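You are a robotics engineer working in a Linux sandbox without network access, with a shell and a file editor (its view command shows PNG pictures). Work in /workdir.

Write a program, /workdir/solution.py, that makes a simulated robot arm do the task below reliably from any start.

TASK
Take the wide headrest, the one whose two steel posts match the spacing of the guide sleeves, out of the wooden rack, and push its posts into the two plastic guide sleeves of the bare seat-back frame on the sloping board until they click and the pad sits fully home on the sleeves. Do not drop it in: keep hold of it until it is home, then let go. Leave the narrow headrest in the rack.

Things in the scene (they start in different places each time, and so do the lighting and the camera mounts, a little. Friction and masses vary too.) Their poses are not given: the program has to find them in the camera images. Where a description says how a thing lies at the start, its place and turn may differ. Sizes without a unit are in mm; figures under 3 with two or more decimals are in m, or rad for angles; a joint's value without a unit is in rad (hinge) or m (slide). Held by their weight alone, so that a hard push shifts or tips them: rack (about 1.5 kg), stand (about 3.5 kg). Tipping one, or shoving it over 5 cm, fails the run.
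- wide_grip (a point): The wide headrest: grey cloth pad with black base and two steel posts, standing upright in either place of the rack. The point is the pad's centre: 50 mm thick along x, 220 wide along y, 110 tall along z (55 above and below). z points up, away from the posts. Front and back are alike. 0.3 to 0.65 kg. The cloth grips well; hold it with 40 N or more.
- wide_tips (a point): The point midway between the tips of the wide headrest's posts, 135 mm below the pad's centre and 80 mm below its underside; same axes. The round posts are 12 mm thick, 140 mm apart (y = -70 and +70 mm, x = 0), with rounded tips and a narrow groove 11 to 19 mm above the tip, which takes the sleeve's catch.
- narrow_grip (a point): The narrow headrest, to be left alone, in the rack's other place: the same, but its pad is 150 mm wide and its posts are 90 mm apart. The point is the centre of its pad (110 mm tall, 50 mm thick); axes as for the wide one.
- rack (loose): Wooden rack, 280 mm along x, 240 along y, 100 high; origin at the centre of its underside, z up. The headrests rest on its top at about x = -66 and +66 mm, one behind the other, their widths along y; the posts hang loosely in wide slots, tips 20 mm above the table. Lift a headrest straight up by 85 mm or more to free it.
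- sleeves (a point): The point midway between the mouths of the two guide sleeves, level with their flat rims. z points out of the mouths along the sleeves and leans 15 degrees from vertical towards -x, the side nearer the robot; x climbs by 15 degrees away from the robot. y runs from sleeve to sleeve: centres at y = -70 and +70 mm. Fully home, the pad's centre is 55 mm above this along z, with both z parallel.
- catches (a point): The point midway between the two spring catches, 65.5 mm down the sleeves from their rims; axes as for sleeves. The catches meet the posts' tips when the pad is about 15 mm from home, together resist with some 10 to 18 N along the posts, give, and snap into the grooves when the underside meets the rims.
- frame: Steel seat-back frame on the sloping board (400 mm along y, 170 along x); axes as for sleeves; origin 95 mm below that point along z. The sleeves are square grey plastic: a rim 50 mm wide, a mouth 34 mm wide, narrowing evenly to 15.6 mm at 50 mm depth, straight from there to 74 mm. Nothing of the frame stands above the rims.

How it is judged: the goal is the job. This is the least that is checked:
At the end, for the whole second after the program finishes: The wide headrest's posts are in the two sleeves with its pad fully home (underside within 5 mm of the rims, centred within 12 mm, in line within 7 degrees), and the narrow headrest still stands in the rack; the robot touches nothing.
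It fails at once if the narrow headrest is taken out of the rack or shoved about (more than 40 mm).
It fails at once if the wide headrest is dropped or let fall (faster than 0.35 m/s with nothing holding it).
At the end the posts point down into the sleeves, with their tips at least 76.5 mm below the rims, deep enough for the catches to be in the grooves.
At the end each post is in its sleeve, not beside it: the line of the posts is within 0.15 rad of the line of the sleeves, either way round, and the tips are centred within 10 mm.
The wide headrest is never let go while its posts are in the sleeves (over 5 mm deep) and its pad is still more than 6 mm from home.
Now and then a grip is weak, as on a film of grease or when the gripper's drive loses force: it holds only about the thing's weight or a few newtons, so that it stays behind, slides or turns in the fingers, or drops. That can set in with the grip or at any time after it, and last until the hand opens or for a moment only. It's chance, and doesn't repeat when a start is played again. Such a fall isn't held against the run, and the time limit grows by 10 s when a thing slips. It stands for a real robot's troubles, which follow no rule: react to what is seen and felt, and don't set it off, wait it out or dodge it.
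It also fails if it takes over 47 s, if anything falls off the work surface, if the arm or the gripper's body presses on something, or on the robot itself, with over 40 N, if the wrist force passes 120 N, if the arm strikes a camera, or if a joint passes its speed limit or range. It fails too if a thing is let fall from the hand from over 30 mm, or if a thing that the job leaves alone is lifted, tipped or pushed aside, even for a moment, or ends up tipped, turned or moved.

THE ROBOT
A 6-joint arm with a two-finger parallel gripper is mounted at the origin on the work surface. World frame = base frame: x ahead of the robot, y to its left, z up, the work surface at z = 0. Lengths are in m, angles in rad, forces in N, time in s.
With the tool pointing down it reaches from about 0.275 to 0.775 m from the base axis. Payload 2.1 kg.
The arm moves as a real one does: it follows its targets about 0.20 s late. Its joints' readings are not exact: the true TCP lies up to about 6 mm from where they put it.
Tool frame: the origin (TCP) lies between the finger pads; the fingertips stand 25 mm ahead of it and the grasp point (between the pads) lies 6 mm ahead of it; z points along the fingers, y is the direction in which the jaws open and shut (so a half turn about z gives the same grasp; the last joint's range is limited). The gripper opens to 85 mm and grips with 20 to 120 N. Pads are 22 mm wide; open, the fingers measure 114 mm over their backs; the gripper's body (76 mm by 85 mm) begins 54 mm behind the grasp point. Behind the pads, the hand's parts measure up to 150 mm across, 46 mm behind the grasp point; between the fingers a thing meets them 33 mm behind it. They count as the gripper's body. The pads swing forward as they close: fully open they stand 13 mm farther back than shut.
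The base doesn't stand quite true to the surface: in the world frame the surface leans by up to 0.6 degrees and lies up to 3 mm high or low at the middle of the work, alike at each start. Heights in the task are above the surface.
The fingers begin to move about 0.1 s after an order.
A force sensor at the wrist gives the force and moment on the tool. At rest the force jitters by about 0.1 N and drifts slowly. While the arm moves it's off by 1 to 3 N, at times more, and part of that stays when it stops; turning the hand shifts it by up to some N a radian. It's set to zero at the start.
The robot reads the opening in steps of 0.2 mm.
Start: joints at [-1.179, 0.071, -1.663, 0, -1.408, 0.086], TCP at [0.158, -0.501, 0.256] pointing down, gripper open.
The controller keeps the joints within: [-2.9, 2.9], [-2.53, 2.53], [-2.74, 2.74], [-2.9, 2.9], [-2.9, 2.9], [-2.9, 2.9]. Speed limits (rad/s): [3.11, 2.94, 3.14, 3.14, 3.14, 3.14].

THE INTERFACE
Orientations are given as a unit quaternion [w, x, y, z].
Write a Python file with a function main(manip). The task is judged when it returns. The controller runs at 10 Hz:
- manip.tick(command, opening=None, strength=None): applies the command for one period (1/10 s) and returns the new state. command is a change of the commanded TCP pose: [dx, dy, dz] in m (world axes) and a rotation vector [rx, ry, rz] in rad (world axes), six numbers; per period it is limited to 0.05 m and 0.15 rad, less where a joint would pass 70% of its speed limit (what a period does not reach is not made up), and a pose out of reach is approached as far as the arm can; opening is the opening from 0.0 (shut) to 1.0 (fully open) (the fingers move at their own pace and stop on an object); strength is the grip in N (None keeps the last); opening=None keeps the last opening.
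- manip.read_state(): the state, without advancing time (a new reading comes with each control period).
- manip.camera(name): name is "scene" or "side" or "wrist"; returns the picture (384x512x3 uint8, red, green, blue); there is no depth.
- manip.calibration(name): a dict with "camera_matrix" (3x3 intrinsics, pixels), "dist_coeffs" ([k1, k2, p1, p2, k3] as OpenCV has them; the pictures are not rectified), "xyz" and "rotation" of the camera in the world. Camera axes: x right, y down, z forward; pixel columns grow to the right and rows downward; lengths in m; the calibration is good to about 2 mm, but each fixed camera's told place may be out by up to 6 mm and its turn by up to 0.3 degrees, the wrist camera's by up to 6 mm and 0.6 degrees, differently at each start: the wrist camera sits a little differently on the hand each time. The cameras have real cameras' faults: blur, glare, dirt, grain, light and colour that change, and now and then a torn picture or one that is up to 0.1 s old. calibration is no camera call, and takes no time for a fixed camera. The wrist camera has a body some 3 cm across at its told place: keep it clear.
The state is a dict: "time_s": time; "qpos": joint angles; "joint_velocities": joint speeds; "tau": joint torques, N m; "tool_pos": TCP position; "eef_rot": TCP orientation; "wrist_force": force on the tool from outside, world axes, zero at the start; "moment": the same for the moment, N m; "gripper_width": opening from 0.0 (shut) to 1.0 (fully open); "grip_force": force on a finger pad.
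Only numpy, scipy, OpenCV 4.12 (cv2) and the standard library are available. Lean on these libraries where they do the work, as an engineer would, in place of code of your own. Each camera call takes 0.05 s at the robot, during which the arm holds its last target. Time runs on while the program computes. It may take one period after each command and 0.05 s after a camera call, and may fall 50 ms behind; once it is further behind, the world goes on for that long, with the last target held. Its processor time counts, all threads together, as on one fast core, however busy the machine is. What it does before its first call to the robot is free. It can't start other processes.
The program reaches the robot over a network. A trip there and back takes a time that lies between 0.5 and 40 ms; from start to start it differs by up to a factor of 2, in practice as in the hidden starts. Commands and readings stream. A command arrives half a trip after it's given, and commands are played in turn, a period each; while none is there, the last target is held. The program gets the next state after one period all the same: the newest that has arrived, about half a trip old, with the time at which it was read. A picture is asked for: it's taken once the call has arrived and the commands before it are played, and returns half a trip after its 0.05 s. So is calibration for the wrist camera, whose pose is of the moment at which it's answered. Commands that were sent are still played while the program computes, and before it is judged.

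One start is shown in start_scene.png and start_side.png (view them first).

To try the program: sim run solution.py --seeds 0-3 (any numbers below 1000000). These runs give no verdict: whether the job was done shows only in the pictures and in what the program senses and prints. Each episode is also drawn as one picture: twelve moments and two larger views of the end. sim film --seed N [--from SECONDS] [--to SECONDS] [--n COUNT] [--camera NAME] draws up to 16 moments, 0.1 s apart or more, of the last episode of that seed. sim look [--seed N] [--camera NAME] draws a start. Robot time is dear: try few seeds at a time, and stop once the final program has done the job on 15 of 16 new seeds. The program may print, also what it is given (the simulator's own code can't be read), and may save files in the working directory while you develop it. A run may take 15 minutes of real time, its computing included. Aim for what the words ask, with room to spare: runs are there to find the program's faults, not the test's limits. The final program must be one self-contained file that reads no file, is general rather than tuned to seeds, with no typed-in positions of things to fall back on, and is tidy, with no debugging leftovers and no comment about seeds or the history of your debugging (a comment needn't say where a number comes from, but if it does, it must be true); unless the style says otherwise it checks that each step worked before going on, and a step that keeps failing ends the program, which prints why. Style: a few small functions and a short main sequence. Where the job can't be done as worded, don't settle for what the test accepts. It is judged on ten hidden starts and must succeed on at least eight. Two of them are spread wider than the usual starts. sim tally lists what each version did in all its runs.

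View /workdir/start_scene.png

View /workdir/start_side.png

```bash
cd /workdir; ls -la; sim --help; sim run --help; sim look --help; sim film --help; python3 -V; nproc
```

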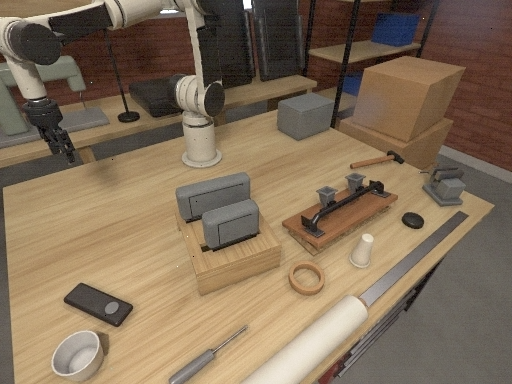

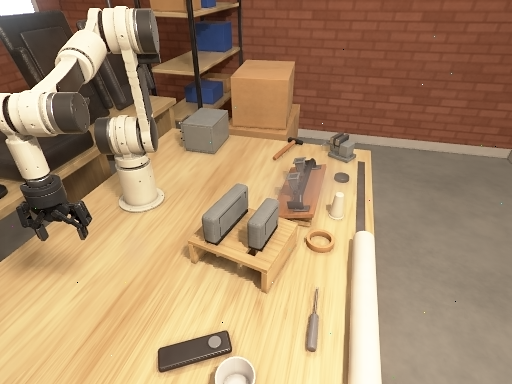

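```text
total 592
drwxr-xr-x  3 agent agent   4096 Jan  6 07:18 .
drwxr-xr-x 23 root  root    4096 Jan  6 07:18 ..
drwxr-xr-x  2 agent agent   4096 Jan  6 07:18 pics
-rw-r--r--  1 agent agent 338609 Jan  1  1970 start_scene.png
-rw-r--r--  1 agent agent 253720 Jan  1  1970 start_side.png
usage: sim [-h] {run,look,film,tally} ...

positional arguments:
  {run,look,film,tally}

options:
  -h, --help            show this help message and exit
usage: sim run [-h] [--seeds SEEDS] [--film] program

positional arguments:
  program

options:
  -h, --help     show this help message and exit
  --seeds SEEDS
  --film
usage: sim look [-h] [--seed SEED] [--camera CAMERA]

options:
  -h, --help       show this help message and exit
  --seed SEED
  --camera CAMERA
usage: sim film [-h] [--seed SEED] [--from START] [--to STOP] [--n N]
                [--camera CAMERA]

options:
  -h, --help       show this help message and exit
  --seed SEED
  --from START
  --to STOP
  --n N
  --camera CAMERA
Python 3.13.15
4
```

```bash
cd /workdir; for s in 1 2 3 4 5 6; do sim look --seed $s; done; sim look --seed 1 --camera wrist; ls -la pics; python3 -c "import cv2,scipy,numpy;print(cv2.__version__,scipy.__version__,numpy.__version__)"; pip list 2>/dev/null
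```

```text
picture: /workdir/pics/look_1.png
picture: /workdir/pics/look_2.png
picture: /workdir/pics/look_3.png
picture: /workdir/pics/look_4.png
picture: /workdir/pics/look_5.png
picture: /workdir/pics/look_6.png
picture: /workdir/pics/look_7.png
total 2028
drwxr-xr-x 2 agent agent   4096 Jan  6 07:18 .
drwxr-xr-x 3 agent agent   4096 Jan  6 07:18 ..
-rw-r--r-- 1 agent agent 262482 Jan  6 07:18 look_1.png
-rw-r--r-- 1 agent agent 246102 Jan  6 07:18 look_2.png
-rw-r--r-- 1 agent agent 275006 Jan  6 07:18 look_3.png
-rw-r--r-- 1 agent agent 259179 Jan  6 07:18 look_4.png
-rw-r--r-- 1 agent agent 390471 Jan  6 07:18 look_5.png
-rw-r--r-- 1 agent agent 371329 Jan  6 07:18 look_6.png
-rw-r--r-- 1 agent agent 245251 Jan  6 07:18 look_7.png
4.12.0 1.16.1 2.3.5
```

```bash
cd /workdir; python3 -c "
import cv2,numpy as np
im=[cv2.imread(f'pics/look_{i}.png') for i in range(1,8)]
print([i.shape for i in im])
cv2.imwrite('m.png',np.vstack([np.hstack(im[:3]),np.hstack(im[3:6])]))"
```

View /workdir/m.png

View /workdir/pics/look_7.png

```text
[(384, 512, 3), (384, 512, 3), (384, 512, 3), (384, 512, 3), (384, 512, 3), (384, 512, 3), (384, 512, 3)]
```

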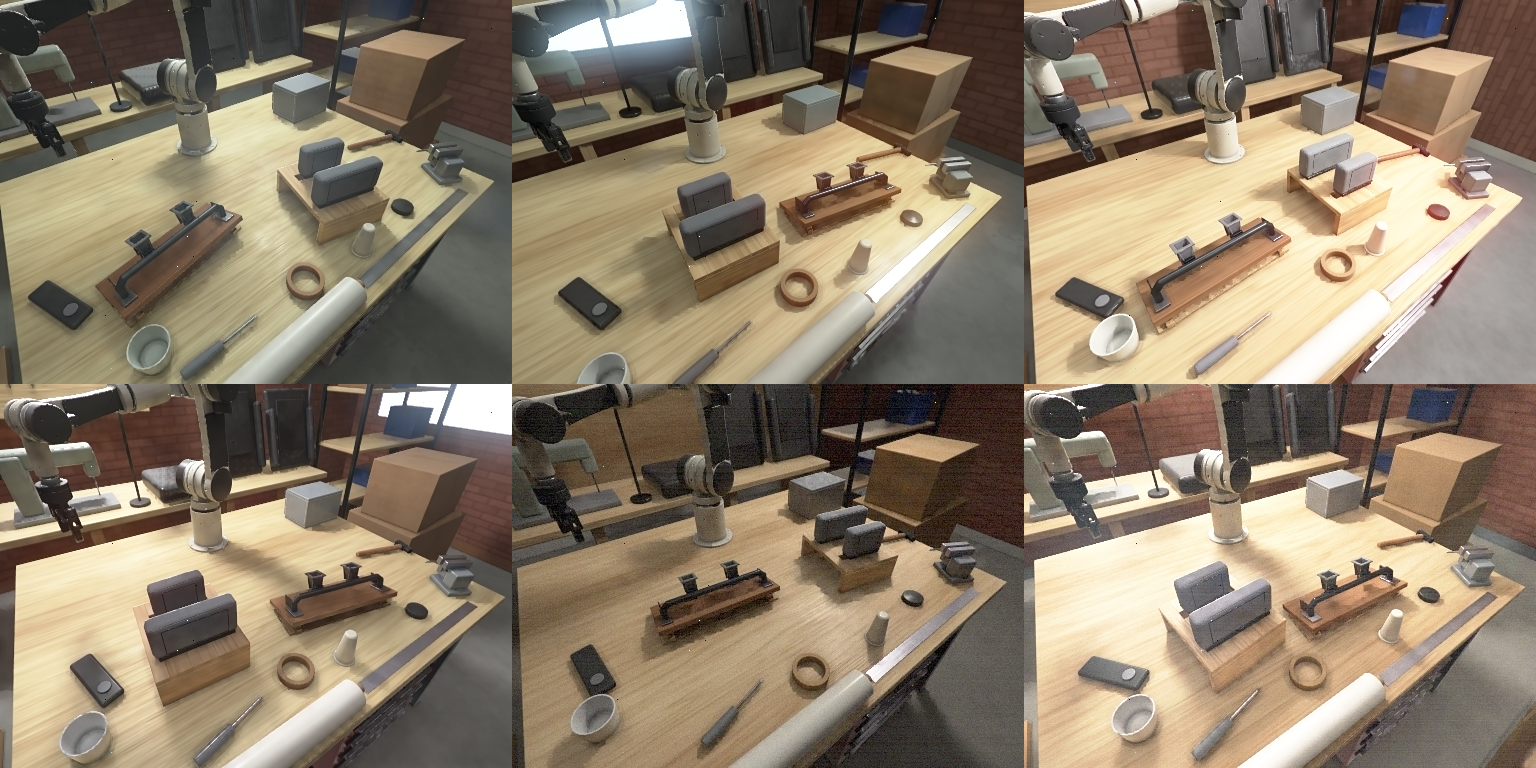

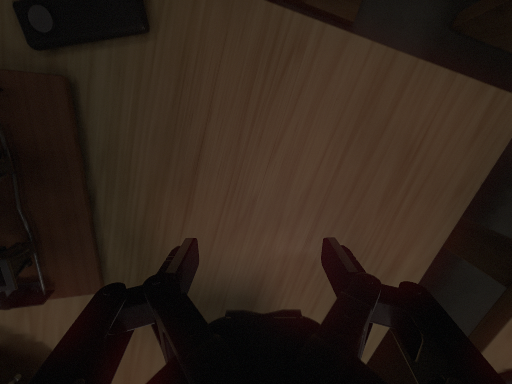

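```bash
cd /workdir; mkdir -p d; cat > probe.py <<'E'
import numpy as np, cv2, pickle, time
from scipy.spatial.transform import Rotation as Ro
np.set_printoptions(precision=4,suppress=True)
def main(manip):
    s=manip.read_state(); print(s)
    for n in ('scene','side','wrist'):
        print(n,manip.calibration(n))
    q=s['eef_rot']; R=Ro.from_quat(q,scalar_first=True).as_matrix(); print(R)
    c=manip.calibration('wrist')
    print('cam in tool',R.T@(np.array(c['xyz'])-s['tool_pos']))
    r=np.array(c['rotation']); Rc=r if r.size==9 else Ro.from_quat(r,scalar_first=True).as_matrix()
    print(R.T@Rc)
E
sim run probe.py --seeds 1
```

```text
seed 1: ran (1.33 s)
  peaks (forces smoothed over 0.04 s; joint_speed as a share of its limit): {'wrist_N': 0.02, 'joint_speed': 0.0}
  printed:
    {'time_s': 0.0, 'qpos': array([-1.1795,  0.0709, -1.6637,  0.0001, -1.4077,  0.0865]), 'joint_velocities': array([-0.0002,  0.0002, -0.0011, -0.0001,  0.0016,  0.001 ]), 'tau': array([ -0.0584, -23.8703,  21.4676,  -0.8098,   0.0662,   0.0205]), 'tool_pos': array([ 0.1575, -0.5006,  0.2559]), 'eef_rot': array([-0.0002,  0.8063, -0.5916, -0.0003]), 'wrist_force': array([0., 0., 0.]), 'moment': array([0.008 , 0.0053, 0.003 ]), 'grip_force': 0.0, 'gripper_width': 1.0002810304449647}
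    scene {'camera_matrix': array([[278.9333,   0.    , 255.7667],
           [  0.    , 278.9333, 191.7667],
           [  0.    ,   0.    ,   1.    ]]), 'dist_coeffs': array([0., 0., 0., 0., 0.]), 'xyz': array([ 1.048 , -0.4641,  0.6744]), 'rotation': array([-0.3698,  0.8191,  0.3977, -0.1849])}
    side {'camera_matrix': array([[319.6 ,   0.  , 256.78],
           [  0.  , 319.6 , 198.7 ],
           [  0.  ,   0.  ,   1.  ]]), 'dist_coeffs': array([0.0338, 0.    , 0.    , 0.    , 0.    ]), 'xyz': array([ 0.7631, -0.9518,  0.7955]), 'rotation': array([-0.4523,  0.8803,  0.1258, -0.0679])}
    wrist {'camera_matrix': array([[214.8107,   0.    , 255.5   ],
           [  0.    , 214.8107, 191.5   ],
           [  0.    ,   0.    ,   1.    ]]), 'dist_coeffs': array([0., 0., 0., 0., 0.]), 'xyz': array([ 0.188 , -0.5772,  0.3741]), 'rotation': array([-0.0248, -0.1499,  0.9751,  0.1614])}
    [[ 0.3001 -0.9539 -0.0002]
     [-0.9539 -0.3001  0.0008]
     [-0.0008  0.     -1.    ]]
    cam in tool [ 0.0821 -0.0061 -0.1183]
    [[ 0.0003 -0.9469 -0.3214]
     [ 1.      0.0004  0.    ]
     [ 0.0001 -0.3214  0.9469]]
1 run
```

```bash
cd /workdir; cat > probe.py <<'E'
import numpy as np, cv2, pickle, time, os
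from scipy.spatial.transform import Rotation as Ro
np.set_printoptions(precision=4,suppress=True)
def down(yaw): return Ro.from_euler('z',yaw)*Ro.from_euler('x',np.pi)
def main(manip):
    s=manip.read_state(); P=[np.array(s['tool_pos']),Ro.from_quat(s['eef_rot'],scalar_first=True)]
    data=[]
    def snap(n):
        data.append(dict(name=n,img=manip.camera(n),cal=manip.calibration(n),state=manip.read_state()))
    def move(p,R,v=0.35,w=1.0):
        p=np.array(p);d=p-P[0]; r=(R*P[1].inv()).as_rotvec()
        n=int(np.ceil(max(np.linalg.norm(d)/v,np.linalg.norm(r)/w,0.3)*15))
        u=np.linspace(0,1,n+1); u=u*u*(3-2*u)
        for k in np.diff(u): manip.tick(np.r_[d*k,r*k])
        P[:]=p,R
        for i in range(6):
            s=manip.tick(np.zeros(6)); print(i,(s['tool_pos']-p)*1000,np.degrees((Ro.from_quat(s['eef_rot'],scalar_first=True)*R.inv()).as_rotvec()),s['wrist_force'])
        print(s['time_s'],s['qpos'])
    snap('scene');snap('side')
    move([.42,-.25,.40],down(-np.pi/2)); snap('wrist')
    move([.48,0,.42],down(-np.pi/2)); snap('wrist')
    move([.52,.22,.30],down(-np.pi/2)); snap('wrist');snap('scene');snap('side')
    move([.52,-.15,.30],down(-np.pi/2)); snap('wrist')
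    k=len(os.listdir('d'))
    pickle.dump(data,open(f'd/s{k}.pkl','wb'))
E
sim run probe.py --seeds 1-2; ls d
```

```text
seed 1: ran (9.88 s)
  peaks (forces smoothed over 0.04 s; joint_speed as a share of its limit): {'wrist_N': 0.87, 'joint_speed': 0.29}
  printed:
    0 [-5.313  -4.5867 -2.5326] [-0.0336 -0.0777  0.6158] [1.1292 0.4175 0.7115]
    1 [-2.0183 -1.5744 -0.7079] [-0.0375 -0.0446  0.2878] [ 0.0276  0.3001 -0.1805]
    2 [-1.0304 -0.8536 -0.048 ] [-0.0389 -0.0169  0.0754] [-0.1551  0.2819 -0.1318]
    3 [-0.6868 -0.7146  0.2708] [-0.0436 -0.0119 -0.0231] [ 0.3279  0.1898 -0.2966]
    4 [-0.4516 -0.59    0.3974] [-0.0457 -0.0103 -0.0459] [-0.1494  0.083  -0.2156]
    5 [-0.2649 -0.4514  0.4126] [-0.0456 -0.006  -0.0384] [-0.0876  0.1284 -0.3348]
    2.425 [-0.4447 -0.0434 -1.4922 -0.0007 -1.6924  1.1267]
    0 [-2.5002 -9.2832 -0.3032] [-0.0464 -0.022   0.2649] [ 0.3616  0.4964 -0.0125]
    1 [-1.0204 -3.3626  0.0887] [-0.0481 -0.0047  0.1657] [-0.8184  0.4776 -0.1105]
    2 [-0.4761 -1.7406  0.2963] [-0.0486 -0.002   0.0202] [-0.341   0.4069 -0.4159]
    3 [-0.2553 -1.3191  0.4602] [-0.0481 -0.0114 -0.0604] [ 0.1495  0.312  -0.3586]
    4 [-0.1335 -1.0175  0.5041] [-0.0478 -0.0132 -0.0731] [ 0.0519 -0.0352 -0.2557]
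    5 [-0.059 -0.733  0.471] [-0.0481 -0.008  -0.0566] [ 0.0872  0.0606 -0.2063]
    4.3083 [ 0.0936 -0.0603 -1.4684 -0.0009 -1.7335  1.6653]
    0 [ -2.4689 -10.144    4.7776] [-0.1459  0.1829  0.1876] [ 0.4181  1.6287 -0.8417]
    1 [-1.0621 -4.0196  1.7507] [-0.1131  0.1136  0.0979] [-0.1714  0.3017 -0.6614]
    2 [-0.2807 -2.0682  1.3556] [-0.0591  0.0072 -0.0058] [ 0.001   0.0607 -0.1686]
    3 [ 0.0926 -1.4162  1.4208] [-0.0267 -0.0557 -0.0581] [-0.2533  0.0118 -0.2244]
    4 [ 0.1855 -1.027   1.1865] [-0.026  -0.0574 -0.0611] [-0.7681 -0.1891  0.0619]
    5 [ 0.1655 -0.7252  0.8639] [-0.0361 -0.0372 -0.0451] [-0.0533  0.1927  0.1361]
    6.0917 [ 0.4798  0.1693 -1.4677 -0.0009 -1.5043  2.0514]
    0 [-0.3419  7.716   0.6176] [-0.062  -0.0617 -0.2119] [-0.6225  0.0765  0.5837]
    1 [-0.1899  2.7386  0.4644] [-0.0568 -0.0319 -0.1102] [-0.4946  0.1028  0.388 ]
    2 [-0.0063  1.335   0.5067] [-0.0556 -0.0256  0.0058] [ 0.2087  0.7468 -0.1464]
    3 [0.1219 0.9047 0.6171] [-0.0565 -0.0309  0.0635] [-0.251   0.4548  0.3165]
    4 [0.1473 0.5874 0.6022] [-0.0554 -0.0255  0.0673] [0.1121 0.2128 0.2235]
    5 [0.1235 0.3036 0.526 ] [-0.0532 -0.0156  0.05  ] [0.0458 0.2695 0.0512]
    8.5 [-0.1959  0.1018 -1.5421 -0.0009 -1.4972  1.3741]
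seed 2: ran (9.9 s)
  peaks (forces smoothed over 0.04 s; joint_speed as a share of its limit): {'wrist_N': 0.87, 'joint_speed': 0.29}
  printed:
    0 [-5.3139 -4.5864 -2.5346] [-0.0335 -0.0776  0.6159] [-0.9818 -0.0994  0.4596]
    1 [-2.0212 -1.5747 -0.7106] [-0.0374 -0.0441  0.288 ] [-0.1317  0.4603 -0.1368]
    2 [-1.0341 -0.853  -0.0488] [-0.0388 -0.0165  0.0753] [-0.2712 -0.2382 -0.2294]
    3 [-0.6883 -0.7136  0.2689] [-0.0436 -0.0117 -0.023 ] [-0.3068 -0.162  -0.0571]
    4 [-0.4537 -0.5881  0.3941] [-0.0454 -0.0098 -0.0458] [-0.3558 -0.2034  0.1073]
    5 [-0.269  -0.4489  0.4114] [-0.0453 -0.0056 -0.0384] [-0.2395 -0.0014  0.1972]
    2.425 [-0.4447 -0.0434 -1.4922 -0.0007 -1.6924  1.1267]
    0 [-2.5025 -9.2838 -0.3041] [-0.0463 -0.0219  0.2651] [-0.4696  1.7552  0.8231]
    1 [-1.0221 -3.362   0.0873] [-0.048  -0.0045  0.1655] [0.0117 0.8113 0.8084]
    2 [-0.4788 -1.7438  0.2939] [-0.0489 -0.0016  0.0199] [ 0.568   0.0763 -0.2197]
    3 [-0.2583 -1.3172  0.4595] [-0.0481 -0.0113 -0.0601] [ 0.1923 -0.4016  0.1312]
    4 [-0.1356 -1.0191  0.5029] [-0.048  -0.0129 -0.0729] [-0.0723 -0.2619  0.3147]
    5 [-0.0608 -0.7349  0.4734] [-0.0483 -0.0083 -0.0565] [ 0.24   -0.4056  0.2289]
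    4.3083 [ 0.0936 -0.0603 -1.4684 -0.0009 -1.7335  1.6653]
    0 [ -2.4719 -10.1488   4.7755] [-0.1462  0.1832  0.1873] [-1.0059  1.9842  0.0154]
    1 [-1.0615 -4.0227  1.7547] [-0.1132  0.1131  0.0977] [ 0.5365  0.2171 -0.544 ]
    2 [-0.282  -2.0705  1.3559] [-0.0592  0.0071 -0.0058] [ 0.097   0.0417 -0.0218]
    3 [ 0.0897 -1.4192  1.4156] [-0.027  -0.0553 -0.0584] [ 0.0371 -0.6573  0.3497]
    4 [ 0.1826 -1.0285  1.1844] [-0.0259 -0.057  -0.0615] [-0.1785 -0.1987  0.1282]
    5 [ 0.1649 -0.728   0.8638] [-0.0363 -0.0372 -0.0453] [-0.333  -0.0987  0.1046]
    6.0917 [ 0.4798  0.1693 -1.4677 -0.0009 -1.5043  2.0514]
    0 [-0.3434  7.7142  0.6183] [-0.0624 -0.0617 -0.212 ] [-0.1215 -0.5639  1.0499]
    1 [-0.1922  2.7405  0.4617] [-0.0569 -0.0315 -0.1102] [ 0.748  -0.4181  1.111 ]
    2 [-0.0097  1.3345  0.5052] [-0.0553 -0.0253  0.0058] [-0.2763 -0.1655 -0.202 ]
    3 [0.1203 0.9073 0.616 ] [-0.0563 -0.0308  0.0637] [-0.1569  0.1763 -0.2907]
    4 [0.1475 0.5879 0.6072] [-0.0554 -0.0262  0.0672] [ 0.1616 -0.0924  0.0337]
    5 [0.1219 0.3024 0.5261] [-0.0533 -0.0156  0.05  ] [ 0.1098 -0.276  -0.236 ]
    8.5083 [-0.1959  0.1018 -1.5421 -0.0009 -1.4972  1.3741]
seed 1 drawn, picture: /workdir/pics/film_3_1.png
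seed 2 drawn, picture: /workdir/pics/film_3_2.png
2 run
s0.pkl
s1.pkl
```

```bash
cd /workdir; cat > v.py <<'E'
import pickle,cv2,numpy as np,sys
for f in sys.argv[1:]:
    D=pickle.load(open(f,'rb'))
    W=[d for d in D if d['name']=='wrist']
    im=[cv2.resize(d['img'][...,::-1],None,fx=1.5,fy=1.5,interpolation=cv2.INTER_CUBIC) for d in W]
    im=[np.clip(i*(110/i.mean()),0,255).astype('uint8') for i in im]
    while len(im)%2: im.append(im[0]*0)
    cv2.imwrite(f[:-4]+'.png',np.vstack([np.hstack(im[i:i+2]) for i in range(0,len(im),2)]))
    print([d['img'].mean() for d in W], W[0]['cal'])
E
python3 v.py d/s0.pkl d/s1.pkl
```

View /workdir/d/s0.png

View /workdir/d/s1.png

```text
[np.float64(80.78417121039496), np.float64(95.94158935546875), np.float64(77.1935051812066), np.float64(86.63940938313802)] {'camera_matrix': array([[214.81066667,   0.        , 255.5       ],
       [  0.        , 214.81066667, 191.5       ],
       [  0.        ,   0.        ,   1.        ]]), 'dist_coeffs': array([0., 0., 0., 0., 0.]), 'xyz': array([ 0.42585847, -0.33235816,  0.51879781]), 'rotation': array([8.00102776e-05, 5.02396879e-05, 9.86707139e-01, 1.62508499e-01])}
[np.float64(47.74180942111545), np.float64(42.16799079047309), np.float64(37.946219550238716), np.float64(46.86934238009982)] {'camera_matrix': array([[214.81066667,   0.        , 255.5       ],
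       [  0.        , 214.81066667, 191.5       ],
       [  0.        ,   0.        ,   1.        ]]), 'dist_coeffs': array([0., 0., 0., 0., 0.]), 'xyz': array([ 0.42587106, -0.33235087,  0.5188011 ]), 'rotation': array([8.10477428e-05, 4.96372626e-05, 9.86707038e-01, 1.62509112e-01])}
```

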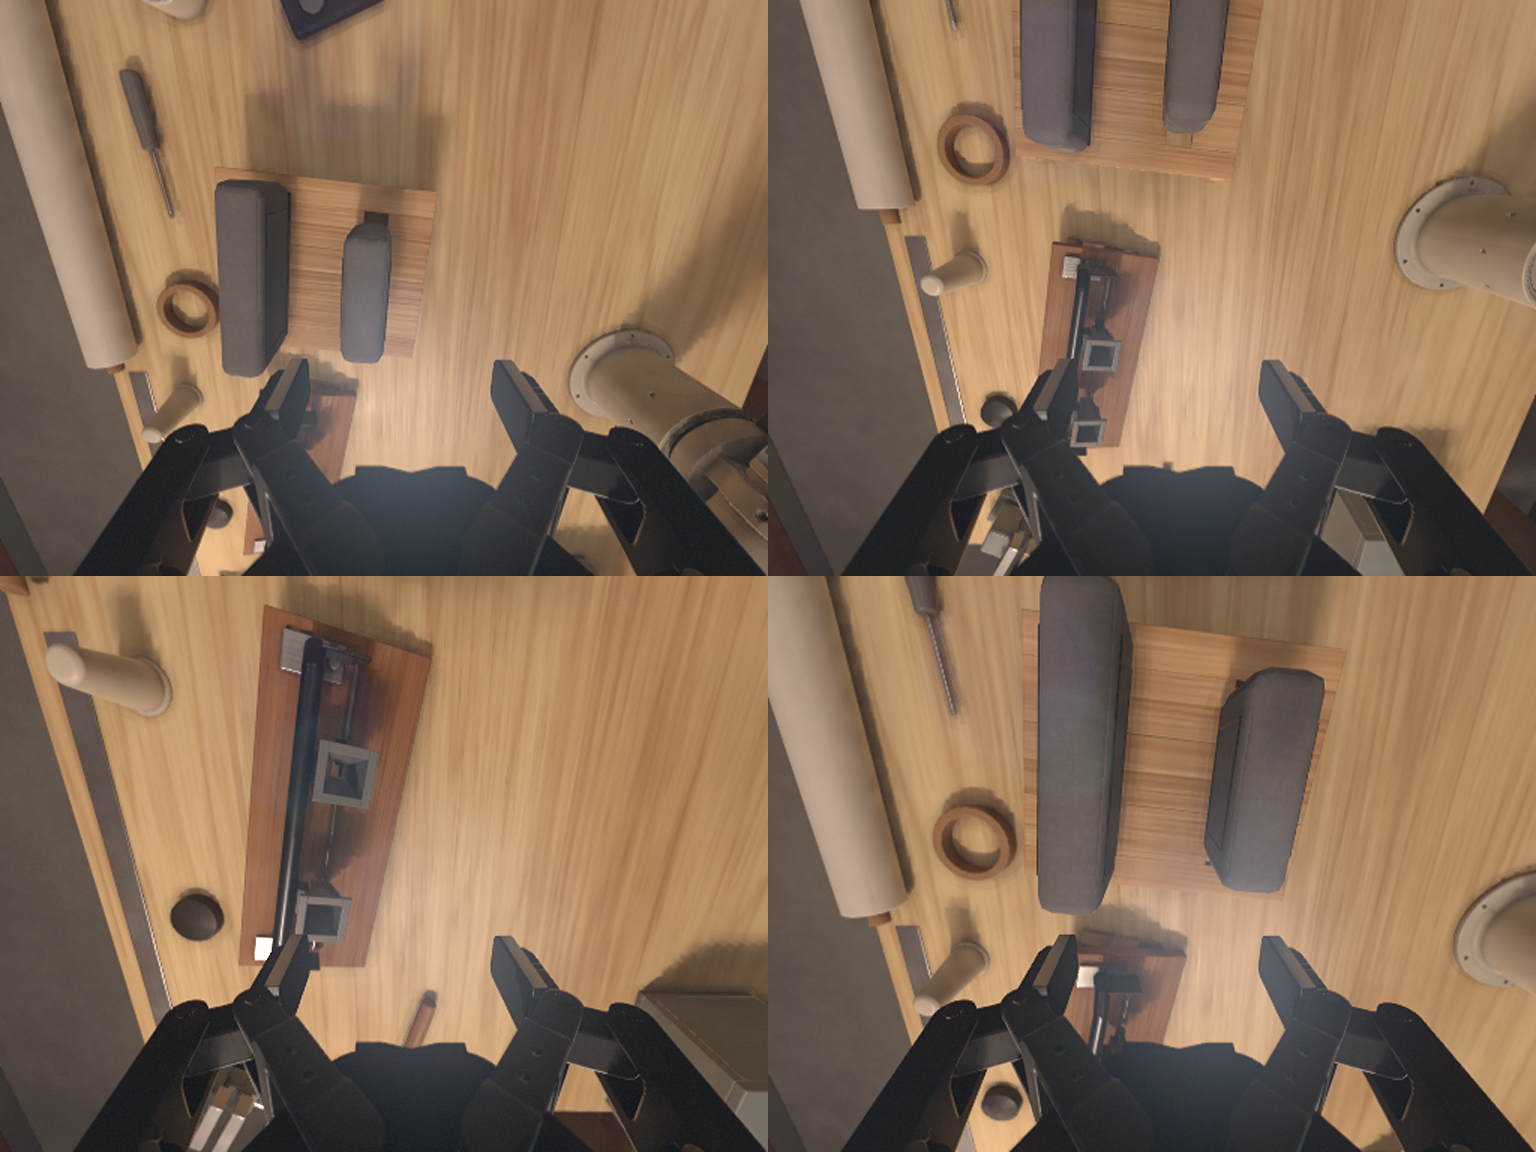

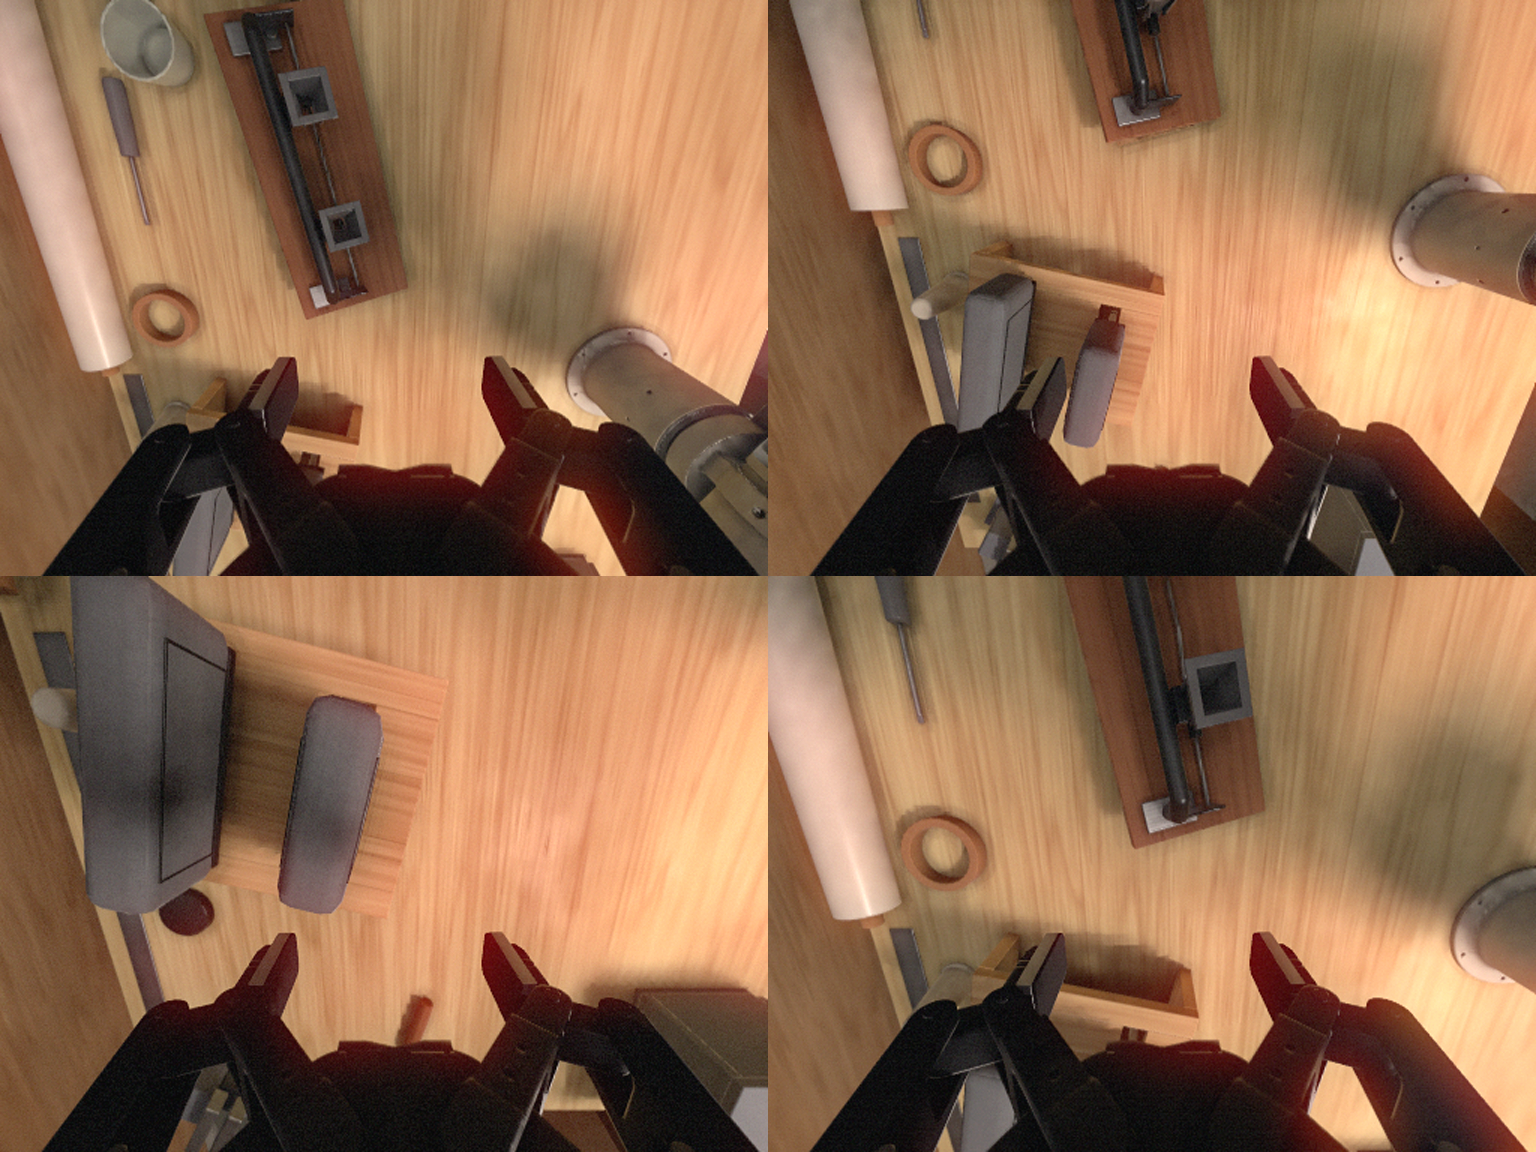

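```bash
cd /workdir; cat > tri.py <<'E'
import pickle,numpy as np
from scipy.spatial.transform import Rotation as Ro
np.set_printoptions(precision=4,suppress=True)
def tri(f,obs):
    W=[d for d in pickle.load(open(f,'rb')) if d['name']=='wrist'];A=np.zeros((3,3));b=np.zeros(3)
    for i,(u,v) in obs:
        c=W[i]['cal'];u=(u-768*(i%2)+.5)/1.5-.5;v=(v-576*(i//2)+.5)/1.5-.5
        d=Ro.from_quat(c['rotation'],scalar_first=True).apply(np.linalg.solve(c['camera_matrix'],[u,v,1]));d/=np.linalg.norm(d)
        M=np.eye(3)-np.outer(d,d);A+=M;b+=M@c['xyz']
    return np.linalg.solve(A,b)
print(tri('d/s1.pkl',[(0,(345,225)),(3,(1218,688))]))
print(tri('d/s0.pkl',[(1,(1100,356)),(2,(346,773))]),tri('d/s0.pkl',[(1,(1088,433)),(2,(323,917))]))
E
python3 tri.py; for s in $(seq 7 22); do sim look --seed $s --camera side; done | tail -16 | awk '{print $2}' > l.txt; python3 -c "
import cv2,numpy as np
im=[cv2.imread(l.strip())[80:340,120:440] for l in open('l.txt')]
cv2.imwrite('m.png',np.vstack([np.hstack(im[i:i+4]) for i in range(0,16,4)]))"
```

View /workdir/m.png

```text
[ 0.4726 -0.2809  0.1323]
[0.5575 0.1519 0.1441] [0.5829 0.283  0.147 ]
```

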